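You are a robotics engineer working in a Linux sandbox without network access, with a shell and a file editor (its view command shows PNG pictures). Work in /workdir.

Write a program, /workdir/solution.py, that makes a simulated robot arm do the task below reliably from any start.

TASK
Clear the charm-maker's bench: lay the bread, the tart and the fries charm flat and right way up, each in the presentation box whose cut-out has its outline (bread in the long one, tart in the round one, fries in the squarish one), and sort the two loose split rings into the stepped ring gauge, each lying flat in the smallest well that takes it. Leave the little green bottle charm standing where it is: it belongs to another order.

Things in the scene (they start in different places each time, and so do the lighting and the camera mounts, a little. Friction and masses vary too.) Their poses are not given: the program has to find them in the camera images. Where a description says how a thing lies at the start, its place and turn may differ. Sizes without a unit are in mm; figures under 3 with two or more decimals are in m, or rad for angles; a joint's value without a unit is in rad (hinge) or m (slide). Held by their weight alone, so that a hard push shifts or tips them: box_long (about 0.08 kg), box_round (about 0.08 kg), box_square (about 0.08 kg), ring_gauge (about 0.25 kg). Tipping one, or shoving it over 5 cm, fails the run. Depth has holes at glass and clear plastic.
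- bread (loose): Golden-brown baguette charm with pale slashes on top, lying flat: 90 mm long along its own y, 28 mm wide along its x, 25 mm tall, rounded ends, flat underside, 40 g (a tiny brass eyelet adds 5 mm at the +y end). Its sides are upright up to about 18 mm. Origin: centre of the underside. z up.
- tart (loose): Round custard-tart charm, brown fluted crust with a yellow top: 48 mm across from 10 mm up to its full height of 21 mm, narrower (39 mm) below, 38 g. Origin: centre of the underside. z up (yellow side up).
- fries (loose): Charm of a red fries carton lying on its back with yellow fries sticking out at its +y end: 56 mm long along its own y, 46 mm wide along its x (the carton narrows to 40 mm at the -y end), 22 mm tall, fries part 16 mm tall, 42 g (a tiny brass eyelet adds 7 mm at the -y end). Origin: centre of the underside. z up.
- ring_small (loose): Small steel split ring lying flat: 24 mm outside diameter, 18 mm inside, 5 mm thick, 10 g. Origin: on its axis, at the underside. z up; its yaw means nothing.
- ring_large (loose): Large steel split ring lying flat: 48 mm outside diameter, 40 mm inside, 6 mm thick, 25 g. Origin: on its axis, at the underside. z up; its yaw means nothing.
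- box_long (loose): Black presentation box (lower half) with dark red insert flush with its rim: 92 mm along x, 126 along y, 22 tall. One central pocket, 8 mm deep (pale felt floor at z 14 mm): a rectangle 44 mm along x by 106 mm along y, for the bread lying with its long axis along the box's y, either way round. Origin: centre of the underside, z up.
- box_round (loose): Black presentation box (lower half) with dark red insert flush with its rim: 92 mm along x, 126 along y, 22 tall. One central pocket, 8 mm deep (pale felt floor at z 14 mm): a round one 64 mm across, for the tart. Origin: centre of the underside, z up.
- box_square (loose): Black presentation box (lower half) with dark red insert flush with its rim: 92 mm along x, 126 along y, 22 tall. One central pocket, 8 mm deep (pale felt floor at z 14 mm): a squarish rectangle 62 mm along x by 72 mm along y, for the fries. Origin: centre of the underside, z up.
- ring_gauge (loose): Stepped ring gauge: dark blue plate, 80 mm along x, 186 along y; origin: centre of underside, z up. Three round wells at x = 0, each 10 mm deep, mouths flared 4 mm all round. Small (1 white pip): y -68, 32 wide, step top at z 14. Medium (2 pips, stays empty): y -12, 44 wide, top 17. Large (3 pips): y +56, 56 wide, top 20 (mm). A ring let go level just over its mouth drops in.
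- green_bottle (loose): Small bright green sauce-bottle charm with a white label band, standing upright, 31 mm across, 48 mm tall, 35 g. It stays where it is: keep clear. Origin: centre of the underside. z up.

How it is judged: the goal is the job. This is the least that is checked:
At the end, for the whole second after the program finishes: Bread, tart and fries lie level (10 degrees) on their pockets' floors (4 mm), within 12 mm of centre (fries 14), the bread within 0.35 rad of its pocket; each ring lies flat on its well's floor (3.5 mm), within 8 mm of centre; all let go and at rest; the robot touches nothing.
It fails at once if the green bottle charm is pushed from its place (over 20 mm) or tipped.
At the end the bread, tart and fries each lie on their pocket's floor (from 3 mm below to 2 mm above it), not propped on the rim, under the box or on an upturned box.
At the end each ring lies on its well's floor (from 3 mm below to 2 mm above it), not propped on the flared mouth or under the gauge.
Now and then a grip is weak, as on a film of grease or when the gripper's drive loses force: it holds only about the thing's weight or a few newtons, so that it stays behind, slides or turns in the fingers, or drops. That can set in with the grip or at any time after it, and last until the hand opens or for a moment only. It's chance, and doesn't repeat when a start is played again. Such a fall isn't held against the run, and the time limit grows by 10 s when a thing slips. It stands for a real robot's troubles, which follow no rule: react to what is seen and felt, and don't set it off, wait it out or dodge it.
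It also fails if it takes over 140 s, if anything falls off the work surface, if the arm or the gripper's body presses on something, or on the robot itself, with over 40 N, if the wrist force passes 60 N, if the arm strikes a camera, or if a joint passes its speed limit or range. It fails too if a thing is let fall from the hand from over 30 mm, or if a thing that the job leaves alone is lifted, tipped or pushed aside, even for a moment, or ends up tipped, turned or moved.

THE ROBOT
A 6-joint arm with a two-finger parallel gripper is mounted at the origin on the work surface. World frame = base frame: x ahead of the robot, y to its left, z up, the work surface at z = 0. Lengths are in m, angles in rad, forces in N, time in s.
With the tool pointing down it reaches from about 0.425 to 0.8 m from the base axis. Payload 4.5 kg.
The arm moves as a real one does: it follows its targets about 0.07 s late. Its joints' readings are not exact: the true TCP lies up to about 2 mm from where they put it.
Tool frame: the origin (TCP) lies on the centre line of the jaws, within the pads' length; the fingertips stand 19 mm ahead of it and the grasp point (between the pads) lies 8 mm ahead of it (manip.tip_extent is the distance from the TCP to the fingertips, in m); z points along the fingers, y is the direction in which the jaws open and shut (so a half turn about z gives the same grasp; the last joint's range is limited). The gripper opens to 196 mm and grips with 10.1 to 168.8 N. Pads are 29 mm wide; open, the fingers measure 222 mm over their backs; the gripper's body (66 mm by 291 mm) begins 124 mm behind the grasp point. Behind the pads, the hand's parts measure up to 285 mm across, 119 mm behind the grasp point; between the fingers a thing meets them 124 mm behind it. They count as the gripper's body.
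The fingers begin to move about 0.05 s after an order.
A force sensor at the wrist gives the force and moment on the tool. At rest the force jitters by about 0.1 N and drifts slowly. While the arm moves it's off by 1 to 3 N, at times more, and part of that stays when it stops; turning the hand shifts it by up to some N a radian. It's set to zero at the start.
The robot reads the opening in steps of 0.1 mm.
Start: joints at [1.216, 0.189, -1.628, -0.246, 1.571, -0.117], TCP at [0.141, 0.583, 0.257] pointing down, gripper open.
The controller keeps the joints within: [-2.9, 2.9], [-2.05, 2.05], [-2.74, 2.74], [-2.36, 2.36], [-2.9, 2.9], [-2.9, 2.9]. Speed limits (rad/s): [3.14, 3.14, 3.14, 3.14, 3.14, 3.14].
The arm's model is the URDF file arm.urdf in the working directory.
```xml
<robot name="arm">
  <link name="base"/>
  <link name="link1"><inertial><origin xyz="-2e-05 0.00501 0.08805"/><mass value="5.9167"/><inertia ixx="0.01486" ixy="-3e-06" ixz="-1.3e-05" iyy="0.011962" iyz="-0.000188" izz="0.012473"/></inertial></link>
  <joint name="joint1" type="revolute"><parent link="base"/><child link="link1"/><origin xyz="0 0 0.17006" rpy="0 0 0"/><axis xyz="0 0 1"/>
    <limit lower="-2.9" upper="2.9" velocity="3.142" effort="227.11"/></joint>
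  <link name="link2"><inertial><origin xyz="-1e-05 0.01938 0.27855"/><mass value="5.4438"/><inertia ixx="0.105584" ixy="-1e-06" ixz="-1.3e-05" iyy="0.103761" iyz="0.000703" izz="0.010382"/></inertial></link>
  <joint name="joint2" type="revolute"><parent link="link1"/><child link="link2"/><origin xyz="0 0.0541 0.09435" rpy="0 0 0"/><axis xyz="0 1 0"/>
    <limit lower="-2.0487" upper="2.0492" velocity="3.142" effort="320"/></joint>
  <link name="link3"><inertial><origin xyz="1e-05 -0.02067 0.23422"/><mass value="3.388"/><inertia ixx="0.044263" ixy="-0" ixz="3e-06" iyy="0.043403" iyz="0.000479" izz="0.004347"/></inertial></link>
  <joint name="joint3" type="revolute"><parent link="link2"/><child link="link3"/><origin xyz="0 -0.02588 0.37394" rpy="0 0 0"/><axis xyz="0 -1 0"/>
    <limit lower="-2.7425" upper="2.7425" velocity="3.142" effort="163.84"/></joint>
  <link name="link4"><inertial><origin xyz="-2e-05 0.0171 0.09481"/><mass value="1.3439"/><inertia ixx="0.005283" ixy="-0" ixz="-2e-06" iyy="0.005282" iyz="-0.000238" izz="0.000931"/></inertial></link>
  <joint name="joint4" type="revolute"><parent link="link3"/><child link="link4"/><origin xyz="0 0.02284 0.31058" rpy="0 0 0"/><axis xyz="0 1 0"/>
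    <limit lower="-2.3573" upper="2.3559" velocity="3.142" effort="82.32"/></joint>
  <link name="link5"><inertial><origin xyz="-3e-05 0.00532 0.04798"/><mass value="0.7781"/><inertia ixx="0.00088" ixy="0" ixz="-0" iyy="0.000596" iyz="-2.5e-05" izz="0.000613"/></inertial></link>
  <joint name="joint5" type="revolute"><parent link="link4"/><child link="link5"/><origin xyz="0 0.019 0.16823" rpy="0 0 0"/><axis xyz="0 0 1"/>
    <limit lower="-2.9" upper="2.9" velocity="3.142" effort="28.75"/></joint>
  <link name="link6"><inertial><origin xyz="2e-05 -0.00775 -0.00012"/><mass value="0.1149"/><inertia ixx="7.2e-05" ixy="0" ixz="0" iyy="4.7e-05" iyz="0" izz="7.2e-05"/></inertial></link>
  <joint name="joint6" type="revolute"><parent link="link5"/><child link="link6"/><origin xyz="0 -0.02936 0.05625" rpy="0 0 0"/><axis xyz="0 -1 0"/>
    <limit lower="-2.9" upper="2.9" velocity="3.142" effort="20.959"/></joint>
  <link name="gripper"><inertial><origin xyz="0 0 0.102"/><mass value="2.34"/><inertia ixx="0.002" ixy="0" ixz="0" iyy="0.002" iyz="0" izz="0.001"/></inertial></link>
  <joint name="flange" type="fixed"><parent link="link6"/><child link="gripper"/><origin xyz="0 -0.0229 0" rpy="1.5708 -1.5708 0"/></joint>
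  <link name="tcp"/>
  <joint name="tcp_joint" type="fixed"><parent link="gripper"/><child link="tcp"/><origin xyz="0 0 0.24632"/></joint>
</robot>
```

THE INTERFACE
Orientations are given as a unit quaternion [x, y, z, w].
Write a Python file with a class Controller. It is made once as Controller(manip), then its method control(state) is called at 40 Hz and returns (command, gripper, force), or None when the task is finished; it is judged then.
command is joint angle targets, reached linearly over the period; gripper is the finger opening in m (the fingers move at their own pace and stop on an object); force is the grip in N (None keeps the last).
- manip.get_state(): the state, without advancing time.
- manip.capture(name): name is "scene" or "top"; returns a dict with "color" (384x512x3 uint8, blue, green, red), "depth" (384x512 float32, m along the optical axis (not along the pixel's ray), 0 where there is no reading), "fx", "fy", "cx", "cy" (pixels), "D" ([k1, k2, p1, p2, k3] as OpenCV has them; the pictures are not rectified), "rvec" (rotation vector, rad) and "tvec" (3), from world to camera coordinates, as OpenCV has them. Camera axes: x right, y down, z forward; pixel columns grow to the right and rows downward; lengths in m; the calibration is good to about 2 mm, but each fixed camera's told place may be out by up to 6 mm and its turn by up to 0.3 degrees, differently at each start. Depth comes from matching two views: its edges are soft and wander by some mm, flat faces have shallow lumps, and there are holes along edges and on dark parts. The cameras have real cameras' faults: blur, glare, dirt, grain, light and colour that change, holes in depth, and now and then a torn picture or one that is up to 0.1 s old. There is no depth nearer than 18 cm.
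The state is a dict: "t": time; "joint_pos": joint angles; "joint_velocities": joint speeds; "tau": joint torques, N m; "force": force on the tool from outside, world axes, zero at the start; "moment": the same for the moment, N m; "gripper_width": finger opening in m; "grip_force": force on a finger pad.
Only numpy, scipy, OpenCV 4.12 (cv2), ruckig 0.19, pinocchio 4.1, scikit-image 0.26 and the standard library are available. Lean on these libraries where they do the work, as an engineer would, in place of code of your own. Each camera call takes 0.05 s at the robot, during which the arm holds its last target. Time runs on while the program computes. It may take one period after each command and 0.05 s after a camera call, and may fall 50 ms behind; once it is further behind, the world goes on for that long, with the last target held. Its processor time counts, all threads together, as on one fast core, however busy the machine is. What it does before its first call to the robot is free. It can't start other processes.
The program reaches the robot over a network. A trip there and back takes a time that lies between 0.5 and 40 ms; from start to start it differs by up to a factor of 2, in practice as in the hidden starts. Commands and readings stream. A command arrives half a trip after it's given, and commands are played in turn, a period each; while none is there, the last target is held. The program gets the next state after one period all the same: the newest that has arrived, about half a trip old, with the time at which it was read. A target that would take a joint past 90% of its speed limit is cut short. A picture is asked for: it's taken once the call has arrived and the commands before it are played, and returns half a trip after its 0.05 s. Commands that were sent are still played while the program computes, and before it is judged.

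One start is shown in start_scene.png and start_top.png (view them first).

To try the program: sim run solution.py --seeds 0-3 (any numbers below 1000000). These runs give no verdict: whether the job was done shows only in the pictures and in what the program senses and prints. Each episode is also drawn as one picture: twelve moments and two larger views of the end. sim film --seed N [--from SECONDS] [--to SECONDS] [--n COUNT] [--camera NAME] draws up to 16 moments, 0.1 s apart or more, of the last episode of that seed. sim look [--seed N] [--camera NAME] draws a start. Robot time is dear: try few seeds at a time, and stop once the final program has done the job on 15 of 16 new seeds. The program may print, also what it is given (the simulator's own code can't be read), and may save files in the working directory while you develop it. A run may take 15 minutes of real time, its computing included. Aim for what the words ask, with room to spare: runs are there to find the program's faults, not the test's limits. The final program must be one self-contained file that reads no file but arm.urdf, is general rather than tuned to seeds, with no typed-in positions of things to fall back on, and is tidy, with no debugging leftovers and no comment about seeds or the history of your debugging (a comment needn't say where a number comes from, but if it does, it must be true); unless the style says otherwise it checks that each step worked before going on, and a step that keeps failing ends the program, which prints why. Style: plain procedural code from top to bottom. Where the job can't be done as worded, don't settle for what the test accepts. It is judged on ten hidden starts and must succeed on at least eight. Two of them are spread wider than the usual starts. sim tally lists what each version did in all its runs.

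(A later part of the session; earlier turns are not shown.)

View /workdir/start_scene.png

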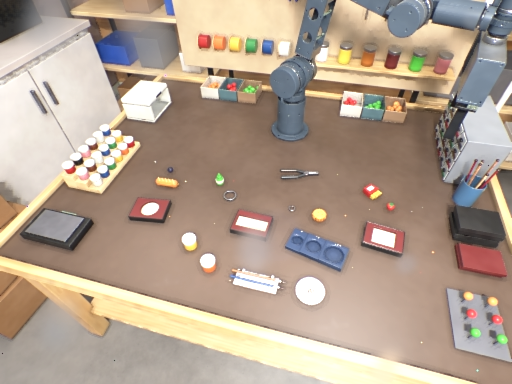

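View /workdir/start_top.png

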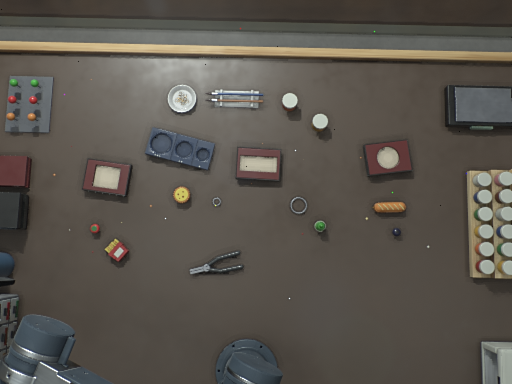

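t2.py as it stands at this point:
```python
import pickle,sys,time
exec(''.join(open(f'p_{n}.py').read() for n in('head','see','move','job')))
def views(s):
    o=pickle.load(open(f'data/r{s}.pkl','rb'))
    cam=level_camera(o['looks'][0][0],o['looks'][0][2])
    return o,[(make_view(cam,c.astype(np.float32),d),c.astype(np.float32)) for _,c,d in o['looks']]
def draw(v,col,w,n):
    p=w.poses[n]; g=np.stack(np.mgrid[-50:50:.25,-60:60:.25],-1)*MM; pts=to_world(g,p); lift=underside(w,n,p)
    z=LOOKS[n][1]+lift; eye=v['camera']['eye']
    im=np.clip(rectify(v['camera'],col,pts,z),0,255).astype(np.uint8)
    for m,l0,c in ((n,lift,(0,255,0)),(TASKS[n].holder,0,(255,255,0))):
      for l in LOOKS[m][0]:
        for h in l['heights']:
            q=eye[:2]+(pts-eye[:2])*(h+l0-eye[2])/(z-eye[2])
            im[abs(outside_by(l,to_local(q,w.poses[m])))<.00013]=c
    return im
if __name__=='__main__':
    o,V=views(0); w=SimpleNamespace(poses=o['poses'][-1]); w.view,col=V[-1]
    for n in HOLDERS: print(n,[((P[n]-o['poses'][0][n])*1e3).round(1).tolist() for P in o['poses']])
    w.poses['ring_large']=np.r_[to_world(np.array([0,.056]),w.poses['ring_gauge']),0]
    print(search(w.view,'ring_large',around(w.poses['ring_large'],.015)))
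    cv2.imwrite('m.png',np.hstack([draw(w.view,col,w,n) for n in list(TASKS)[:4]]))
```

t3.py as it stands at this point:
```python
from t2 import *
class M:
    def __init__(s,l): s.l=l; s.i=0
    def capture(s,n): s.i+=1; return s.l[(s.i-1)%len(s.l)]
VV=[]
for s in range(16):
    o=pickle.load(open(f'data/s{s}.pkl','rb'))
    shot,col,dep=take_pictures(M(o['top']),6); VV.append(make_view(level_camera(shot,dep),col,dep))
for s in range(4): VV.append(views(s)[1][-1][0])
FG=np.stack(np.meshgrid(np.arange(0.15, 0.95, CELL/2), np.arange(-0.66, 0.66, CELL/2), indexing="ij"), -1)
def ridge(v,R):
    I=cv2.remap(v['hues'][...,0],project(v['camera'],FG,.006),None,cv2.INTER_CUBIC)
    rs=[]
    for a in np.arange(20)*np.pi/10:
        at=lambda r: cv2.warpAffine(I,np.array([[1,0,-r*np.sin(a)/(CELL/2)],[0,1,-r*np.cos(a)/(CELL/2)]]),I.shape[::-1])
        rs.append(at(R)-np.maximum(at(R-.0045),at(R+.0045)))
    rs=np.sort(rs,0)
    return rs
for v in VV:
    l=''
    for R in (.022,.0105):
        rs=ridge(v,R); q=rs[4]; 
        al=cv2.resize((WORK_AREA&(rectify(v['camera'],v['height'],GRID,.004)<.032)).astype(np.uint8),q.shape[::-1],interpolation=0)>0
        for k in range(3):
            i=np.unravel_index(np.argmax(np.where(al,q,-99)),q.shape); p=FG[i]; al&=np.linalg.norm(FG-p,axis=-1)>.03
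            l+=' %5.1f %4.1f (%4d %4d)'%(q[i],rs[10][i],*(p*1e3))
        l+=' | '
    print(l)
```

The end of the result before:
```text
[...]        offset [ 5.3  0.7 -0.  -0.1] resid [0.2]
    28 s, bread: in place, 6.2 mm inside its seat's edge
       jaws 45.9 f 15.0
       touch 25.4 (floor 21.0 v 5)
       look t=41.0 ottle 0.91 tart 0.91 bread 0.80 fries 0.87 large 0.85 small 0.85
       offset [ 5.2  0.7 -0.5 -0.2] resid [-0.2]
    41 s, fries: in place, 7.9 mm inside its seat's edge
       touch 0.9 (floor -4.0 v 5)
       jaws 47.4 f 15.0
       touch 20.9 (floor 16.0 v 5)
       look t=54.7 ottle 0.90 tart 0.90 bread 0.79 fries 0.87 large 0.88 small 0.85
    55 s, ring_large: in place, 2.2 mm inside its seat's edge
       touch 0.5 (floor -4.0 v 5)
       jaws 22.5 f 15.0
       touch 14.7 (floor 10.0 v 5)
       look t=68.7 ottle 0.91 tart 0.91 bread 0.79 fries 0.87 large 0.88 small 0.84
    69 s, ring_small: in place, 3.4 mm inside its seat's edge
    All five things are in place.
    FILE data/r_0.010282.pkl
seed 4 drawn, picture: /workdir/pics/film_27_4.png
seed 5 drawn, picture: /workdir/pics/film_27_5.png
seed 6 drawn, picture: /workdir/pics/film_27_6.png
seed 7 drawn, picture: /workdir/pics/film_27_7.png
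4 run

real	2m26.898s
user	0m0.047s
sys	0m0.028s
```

```bash
cd /workdir; cat > t3.py <<'E'
from t2 import *
rows=[];rb=SimpleNamespace(tip_extent=.019)
for s in (0,1,3,4,5,6,7):
    o,V=views(s); P=o['poses'][-1]; w=SimpleNamespace(poses=P)
    G=P['ring_gauge']
    print(s,[ ((to_local(P[n][:2],G)-TASKS[n].seat['centre'])*1e3).round(1) for n in RINGS],'gauge moved',((G-o['poses'][0]['ring_gauge'])*1e3).round(1))
    if s in (4,6): rows.append(np.hstack([draw(*V[-1],w,n) for n in TASKS]))
cv2.imwrite('m.png',np.vstack(rows))
o,V=views(6);S=np.array(o['states'])
for r in S[(S[:,0]>67.5)&(S[:,0]<69.3)][::1]: print('%.2f w%.1f g%.1f'%(r[0],r[1]*1e3,r[2]),r[3:6].round(1),(hand_pose(rb,r[6:12])*1e3).round(1))
for r in S[(S[:,0]>62.6)&(S[:,0]<64.3)][::2]: print('%.2f w%.1f g%.1f'%(r[0],r[1]*1e3,r[2]),r[3:6].round(1),(hand_pose(rb,r[6:12])*1e3).round(1))
E
python3 t3.py
```

View /workdir/m.png

```text
0 [array([2. , 0.4]), array([1., 1.])] gauge moved [-0.4  0.2 -1. ]
1 [array([1.4, 1.3]), array([2.8, 0.2])] gauge moved [-0.2 -0.3 -1.4]
3 [array([-1.6,  1.8]), array([ 0.4, -1.4])] gauge moved [ 0.2 -0.1 -1. ]
4 [array([0.7, 0.7]), array([2.3, 3.5])] gauge moved [-0.4  0.3 -0.5]
5 [array([1.9, 0.5]), array([-0. , -1.4])] gauge moved [-0.2  0.1  4.1]
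6 [array([0.5, 2.9]), array([0.2, 4. ])] gauge moved [-0.6  0.7  0.9]
7 [array([-1.7, -0.7]), array([ 0.6, -0.4])] gauge moved [ 0.  -0.1  3.2]
67.51 w36.1 g0.0 [1.4 0.1 0.1] [  511.3  -399.    113.3 -2144.3]
67.53 w36.1 g0.0 [ 2.6 -0.8 -5. ] [  526.   -390.2   110.2 -2081.2]
67.56 w36.1 g0.0 [ 3.7 -0.3 -3.9] [  540.6  -381.1   107.3 -2018.9]
67.58 w36.1 g0.0 [ 1.2  0.4 -4. ] [  554.7  -371.7   104.4 -1958.1]
67.61 w36.1 g0.0 [ 1.7 -1.1 -3.2] [  568.2  -362.    101.6 -1899.1]
67.63 w36.1 g0.0 [ 4.3  1.2 -4.3] [  580.9  -352.3    98.8 -1842.9]
67.66 w36.1 g0.0 [ 7.6  0.6 -5.1] [  592.7  -342.8    96.1 -1789.9]
67.68 w36.1 g0.0 [ 6.9  0.3 -4.6] [  603.6  -333.5    93.6 -1740.5]
67.71 w36.1 g0.0 [10.1  2.9 -3.1] [  613.4  -324.8    91.3 -1695.1]
67.73 w36.1 g0.0 [ 5.6  3.6 -4.4] [  622.3  -316.6    89.2 -1653.7]
67.76 w36.1 g0.0 [ 5.2  1.8 -1.6] [  630.2  -309.     87.3 -1616.3]
67.78 w36.1 g0.0 [ 5.6  0.6 -1.3] [  637.2  -302.2    85.6 -1582.8]
67.81 w36.1 g0.0 [ 4.   2.7 -0.6] [  643.3  -296.     84.2 -1553.3]
67.83 w36.1 g0.0 [5.5 1.7 1.9] [  648.6  -290.6    82.9 -1527.7]
67.86 w36.1 g0.0 [2.7 1.  0.9] [  653.   -285.9    81.8 -1506. ]
67.88 w36.1 g0.0 [ 2.3  1.7 -0. ] [  656.6  -282.1    80.9 -1488. ]
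67.91 w36.1 g0.0 [3.7 2.1 2.8] [  659.5  -279.     80.2 -1473.9]
67.93 w36.1 g0.0 [3.1 1.5 1.4] [  661.6  -276.7    79.7 -1463.5]
67.96 w36.1 g0.0 [2.9 0.8 0.9] [  663.   -275.2    79.4 -1456.3]
67.98 w36.1 g0.0 [1.8 0.  0.9] [  663.9  -274.3    79.3 -1452. ]
68.01 w36.1 g0.0 [ 1.9 -0.2  0.6] [  664.4  -274.     79.3 -1449.7]
68.03 w36.1 g0.0 [ 1.5 -0.5  0.3] [  664.7  -274.     79.4 -1448.6]
68.06 w36.1 g0.0 [ 1.2 -1.6  0.4] [  664.8  -274.1    79.5 -1448.2]
68.08 w36.1 g0.0 [ 1.2 -1.4  1.4] [  664.8  -274.2    79.6 -1448. ]
68.11 w36.1 g0.0 [ 0.3 -0.5  0.9] [  664.8  -274.3    79.4 -1447.9]
68.13 w36.1 g0.0 [ 0.8 -1.   1.2] [  665.   -274.5    79.1 -1447.9]
68.16 w36.1 g0.0 [ 0.7 -1.   2.2] [  665.3  -274.7    78.5 -1447.9]
68.18 w36.1 g0.0 [ 1.1 -2.1  3.6] [  665.6  -275.     77.3 -1447.9]
68.21 w36.1 g0.0 [ 1.6 -3.   3.8] [  665.9  -275.2    75.3 -1448. ]
68.23 w36.1 g0.0 [ 0.3 -2.7  4.3] [  666.   -275.3    72.5 -1448. ]
68.26 w36.1 g0.0 [ 0.9 -3.   2.5] [  666.   -275.4    68.9 -1448.1]
68.28 w36.1 g0.0 [ 1.  -3.3  1.9] [  665.9  -275.4    64.8 -1448.1]
68.31 w36.1 g0.0 [ 0.8 -1.5  0.9] [  665.8  -275.3    60.1 -1448.1]
68.33 w36.1 g0.0 [ 0.7 -1.1  1.9] [  665.6  -275.2    55.2 -1448.2]
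68.36 w36.1 g0.0 [0.1 0.1 1.6] [  665.4  -275.1    50.3 -1448.2]
68.38 w36.1 g0.0 [0.9 0.7 1. ] [  665.2  -275.     45.4 -1448.2]
68.41 w36.1 g0.0 [ 0.8 -1.4  0.4] [  664.9  -274.9    40.7 -1448.2]
68.43 w36.1 g0.0 [ 0.9 -0.4 -2. ] [  664.7  -274.8    36.4 -1448.2]
68.46 w36.1 g0.0 [ 0.  -1.5 -2.2] [  664.5  -274.7    32.7 -1448.2]
68.48 w36.1 g0.0 [ 0.6 -1.  -3.9] [  664.2  -274.6    29.6 -1448.2]
68.51 w36.1 g0.0 [ 1.1 -0.4 -3.9] [  664.1  -274.5    27.3 -1448.2]
68.53 w36.1 g0.0 [ 1.1 -1.  -2.7] [  664.   -274.5    25.7 -1448.2]
68.56 w36.1 g0.0 [ 0.6 -1.3 -3.3] [  664.1  -274.5    24.8 -1448.2]
68.58 w36.1 g0.0 [ 0.4 -1.4 -2.2] [  664.2  -274.6    24.5 -1448.2]
68.61 w36.1 g0.0 [ 1.  -1.3 -1. ] [  664.5  -274.7    24.5 -1448.2]
68.63 w36.1 g0.0 [ 1.1 -1.5 -0.1] [  664.7  -274.9    24.7 -1448.2]
68.66 w36.1 g0.0 [ 0.9 -1.5 -0. ] [  664.8  -275.     24.8 -1448.2]
68.68 w36.1 g0.0 [ 0.6 -1.2  0.2] [  665.   -275.1    24.9 -1448.2]
68.71 w36.1 g0.0 [ 0.5 -1.3  0.3] [  665.1  -275.1    24.9 -1448.2]
68.73 w36.1 g0.0 [ 0.7 -1.7  0.3] [  665.2  -275.2    24.7 -1448.2]
68.76 w36.1 g0.0 [ 0.5 -1.7  0.5] [  665.3  -275.2    24.5 -1448.2]
68.78 w36.1 g0.0 [ 0.1 -1.   0.5] [  665.3  -275.2    24.3 -1448.2]
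68.81 w36.1 g0.0 [ 0.  -1.2  0.8] [  665.3  -275.2    23.9 -1448.2]
68.83 w36.1 g0.0 [ 0.3 -1.1  0.4] [  665.2  -275.2    23.6 -1448.2]
68.86 w36.1 g0.0 [-0.4 -0.9 -2.1] [  665.1  -275.1    23.3 -1448.2]
68.88 w36.1 g0.0 [ 0.5 -1.2  0.2] [  664.9  -275.1    23.4 -1448.2]
68.91 w36.1 g0.0 [ 0.7 -1.2 -0. ] [  664.8  -274.9    23.5 -1448.2]
68.93 w36.1 g0.0 [ 0.8 -1.2  0.1] [  664.6  -274.9    23.6 -1448.2]
68.96 w36.1 g0.0 [ 0.8 -1.2 -0.1] [  664.5  -274.8    23.6 -1448.2]
68.98 w36.1 g0.0 [ 0.3 -1.2 -0.1] [  664.4  -274.8    23.7 -1448.2]
69.01 w36.1 g0.0 [ 0.3 -1.3 -0.1] [  664.4  -274.7    23.7 -1448.2]
69.03 w36.1 g0.0 [ 0.6 -1.4 -0.4] [  664.3  -274.7    23.8 -1448.2]
69.06 w36.1 g0.0 [ 0.8 -1.2 -0.2] [  664.3  -274.7    23.9 -1448.2]
69.08 w36.1 g0.0 [ 0.4 -1.2 -0. ] [  664.4  -274.7    24.  -1448.2]
69.11 w36.1 g0.0 [ 0.7 -1.4  0. ] [  664.4  -274.8    24.2 -1448.2]
69.13 w36.1 g0.0 [ 0.9 -1.3 -0.1] [  664.4  -274.8    24.3 -1448.2]
69.16 w36.1 g0.0 [ 0.9 -1.5 -0.6] [  664.5  -274.8    24.5 -1448.2]
69.18 w36.1 g0.0 [ 0.8 -1.5 -0. ] [  664.5  -274.8    24.7 -1448.2]
69.21 w36.1 g0.0 [ 0.8 -1.1  0.1] [  664.6  -274.9    24.8 -1448.2]
69.23 w36.1 g0.0 [ 0.7 -1.6 -0.1] [  664.6  -274.9    24.9 -1448.2]
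69.26 w36.1 g0.0 [ 0.9 -1.8 -0.2] [  664.7  -274.9    25.  -1448.2]
69.28 w36.1 g0.0 [ 0.9 -1.8  0.1] [  664.7  -274.9    25.1 -1448.2]
62.62 w22.3 g15.0 [-0.6 -2.8 -0.5] [  665.7  -279.2    15.5 -2963.8]
62.67 w22.3 g15.0 [-0.5 -2.9 -0.3] [  665.7  -279.2    15.3 -2963.8]
62.72 w22.3 g15.0 [-0.3 -2.8 -0.2] [  665.7  -279.2    15.  -2963.8]
62.77 w22.3 g17.0 [-1.8 -2.2  2.9] [  665.8  -279.2    15.  -2963.8]
62.82 w22.3 g18.1 [-2.2 -2.3  4.4] [  666.   -279.2    14.9 -2963.8]
62.87 w22.3 g16.5 [-0.5 -3.3  2.8] [  666.   -279.2    15.  -2963.8]
62.92 w22.3 g15.7 [ 0.2 -4.2  2.4] [  665.8  -279.1    15.  -2963.8]
62.97 w22.3 g15.7 [ 0.5 -4.1  2. ] [  665.6  -279.     15.  -2963.8]
63.02 w22.3 g15.4 [ 0.3 -3.8  1.4] [  665.4  -279.     15.  -2963.8]
63.07 w22.3 g15.1 [-0.2 -3.4  0.5] [  665.3  -278.9    15.  -2963.8]
63.12 w22.3 g15.0 [-0.8 -3.1  0.1] [  665.1  -278.8    15.  -2963.8]
63.17 w22.3 g15.0 [-0.6 -3.  -0.3] [  665.   -278.7    15.2 -2963.8]
63.22 w22.3 g15.0 [-0.7 -3.  -0.5] [  665.   -278.7    15.4 -2963.8]
63.27 w22.3 g15.0 [-0.9 -3.  -0.1] [  665.1  -278.8    15.7 -2963.8]
63.32 w22.3 g15.0 [-0.6 -3.2 -0.2] [  665.3  -278.9    15.9 -2963.8]
63.37 w23.2 g1.3 [-0.5 -3.  -0. ] [  665.4  -278.9    16.1 -2963.8]
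63.42 w29.4 g0.0 [-0.8 -3.4 -0.2] [  665.4  -279.     16.3 -2963.8]
63.47 w32.6 g0.0 [-0.6 -3.2 -0. ] [  665.5  -279.     16.4 -2963.8]
63.52 w33.7 g0.0 [-0.7 -3.5  0.1] [  665.6  -279.     16.4 -2963.8]
63.57 w34.1 g0.0 [-0.6 -3.4  0.2] [  665.6  -279.     16.5 -2963.8]
63.62 w34.3 g0.0 [-0.7 -3.3  0.1] [  665.6  -279.     16.5 -2963.8]
63.67 w34.3 g0.0 [-0.6 -3.5  0.2] [  665.6  -279.1    16.6 -2963.8]
63.72 w34.3 g0.0 [-0.6 -3.2 -0.7] [  665.6  -279.     16.7 -2963.8]
63.77 w34.4 g0.0 [-1.  -3.6 -1.9] [  665.4  -278.9    17.4 -2963.8]
63.82 w34.4 g0.0 [-1.6 -3.6 -3.2] [  665.1  -278.7    19.7 -2963.8]
63.87 w34.4 g0.0 [-1.7 -3.1 -2. ] [  664.8  -278.6    24.7 -2963.8]
63.92 w34.4 g0.0 [ 0.2 -2.8 -0.3] [  664.9  -278.7    32.7 -2963.8]
63.97 w34.4 g0.0 [ 2.  -4.6 -1.4] [  665.2  -278.8    42.8 -2963.8]
64.02 w34.4 g0.0 [-0.7 -3.5 -1.6] [  665.6  -279.1    53.6 -2963.8]
64.07 w34.4 g0.0 [ 0.8 -3.4  2.8] [  666.1  -279.3    63.9 -2963.8]
64.12 w34.4 g0.0 [ 0.7 -2.   4.2] [  666.5  -279.5    72.4 -2963.8]
64.17 w34.4 g0.0 [-0.7 -3.1  4.8] [  666.7  -279.7    78.1 -2963.8]
64.22 w34.4 g0.0 [-0.1 -3.8  3.2] [  666.7  -279.6    80.7 -2963.8]
64.27 w34.4 g0.0 [-1.2 -3.2  1.3] [  666.3  -279.4    81.  -2963.8]
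```

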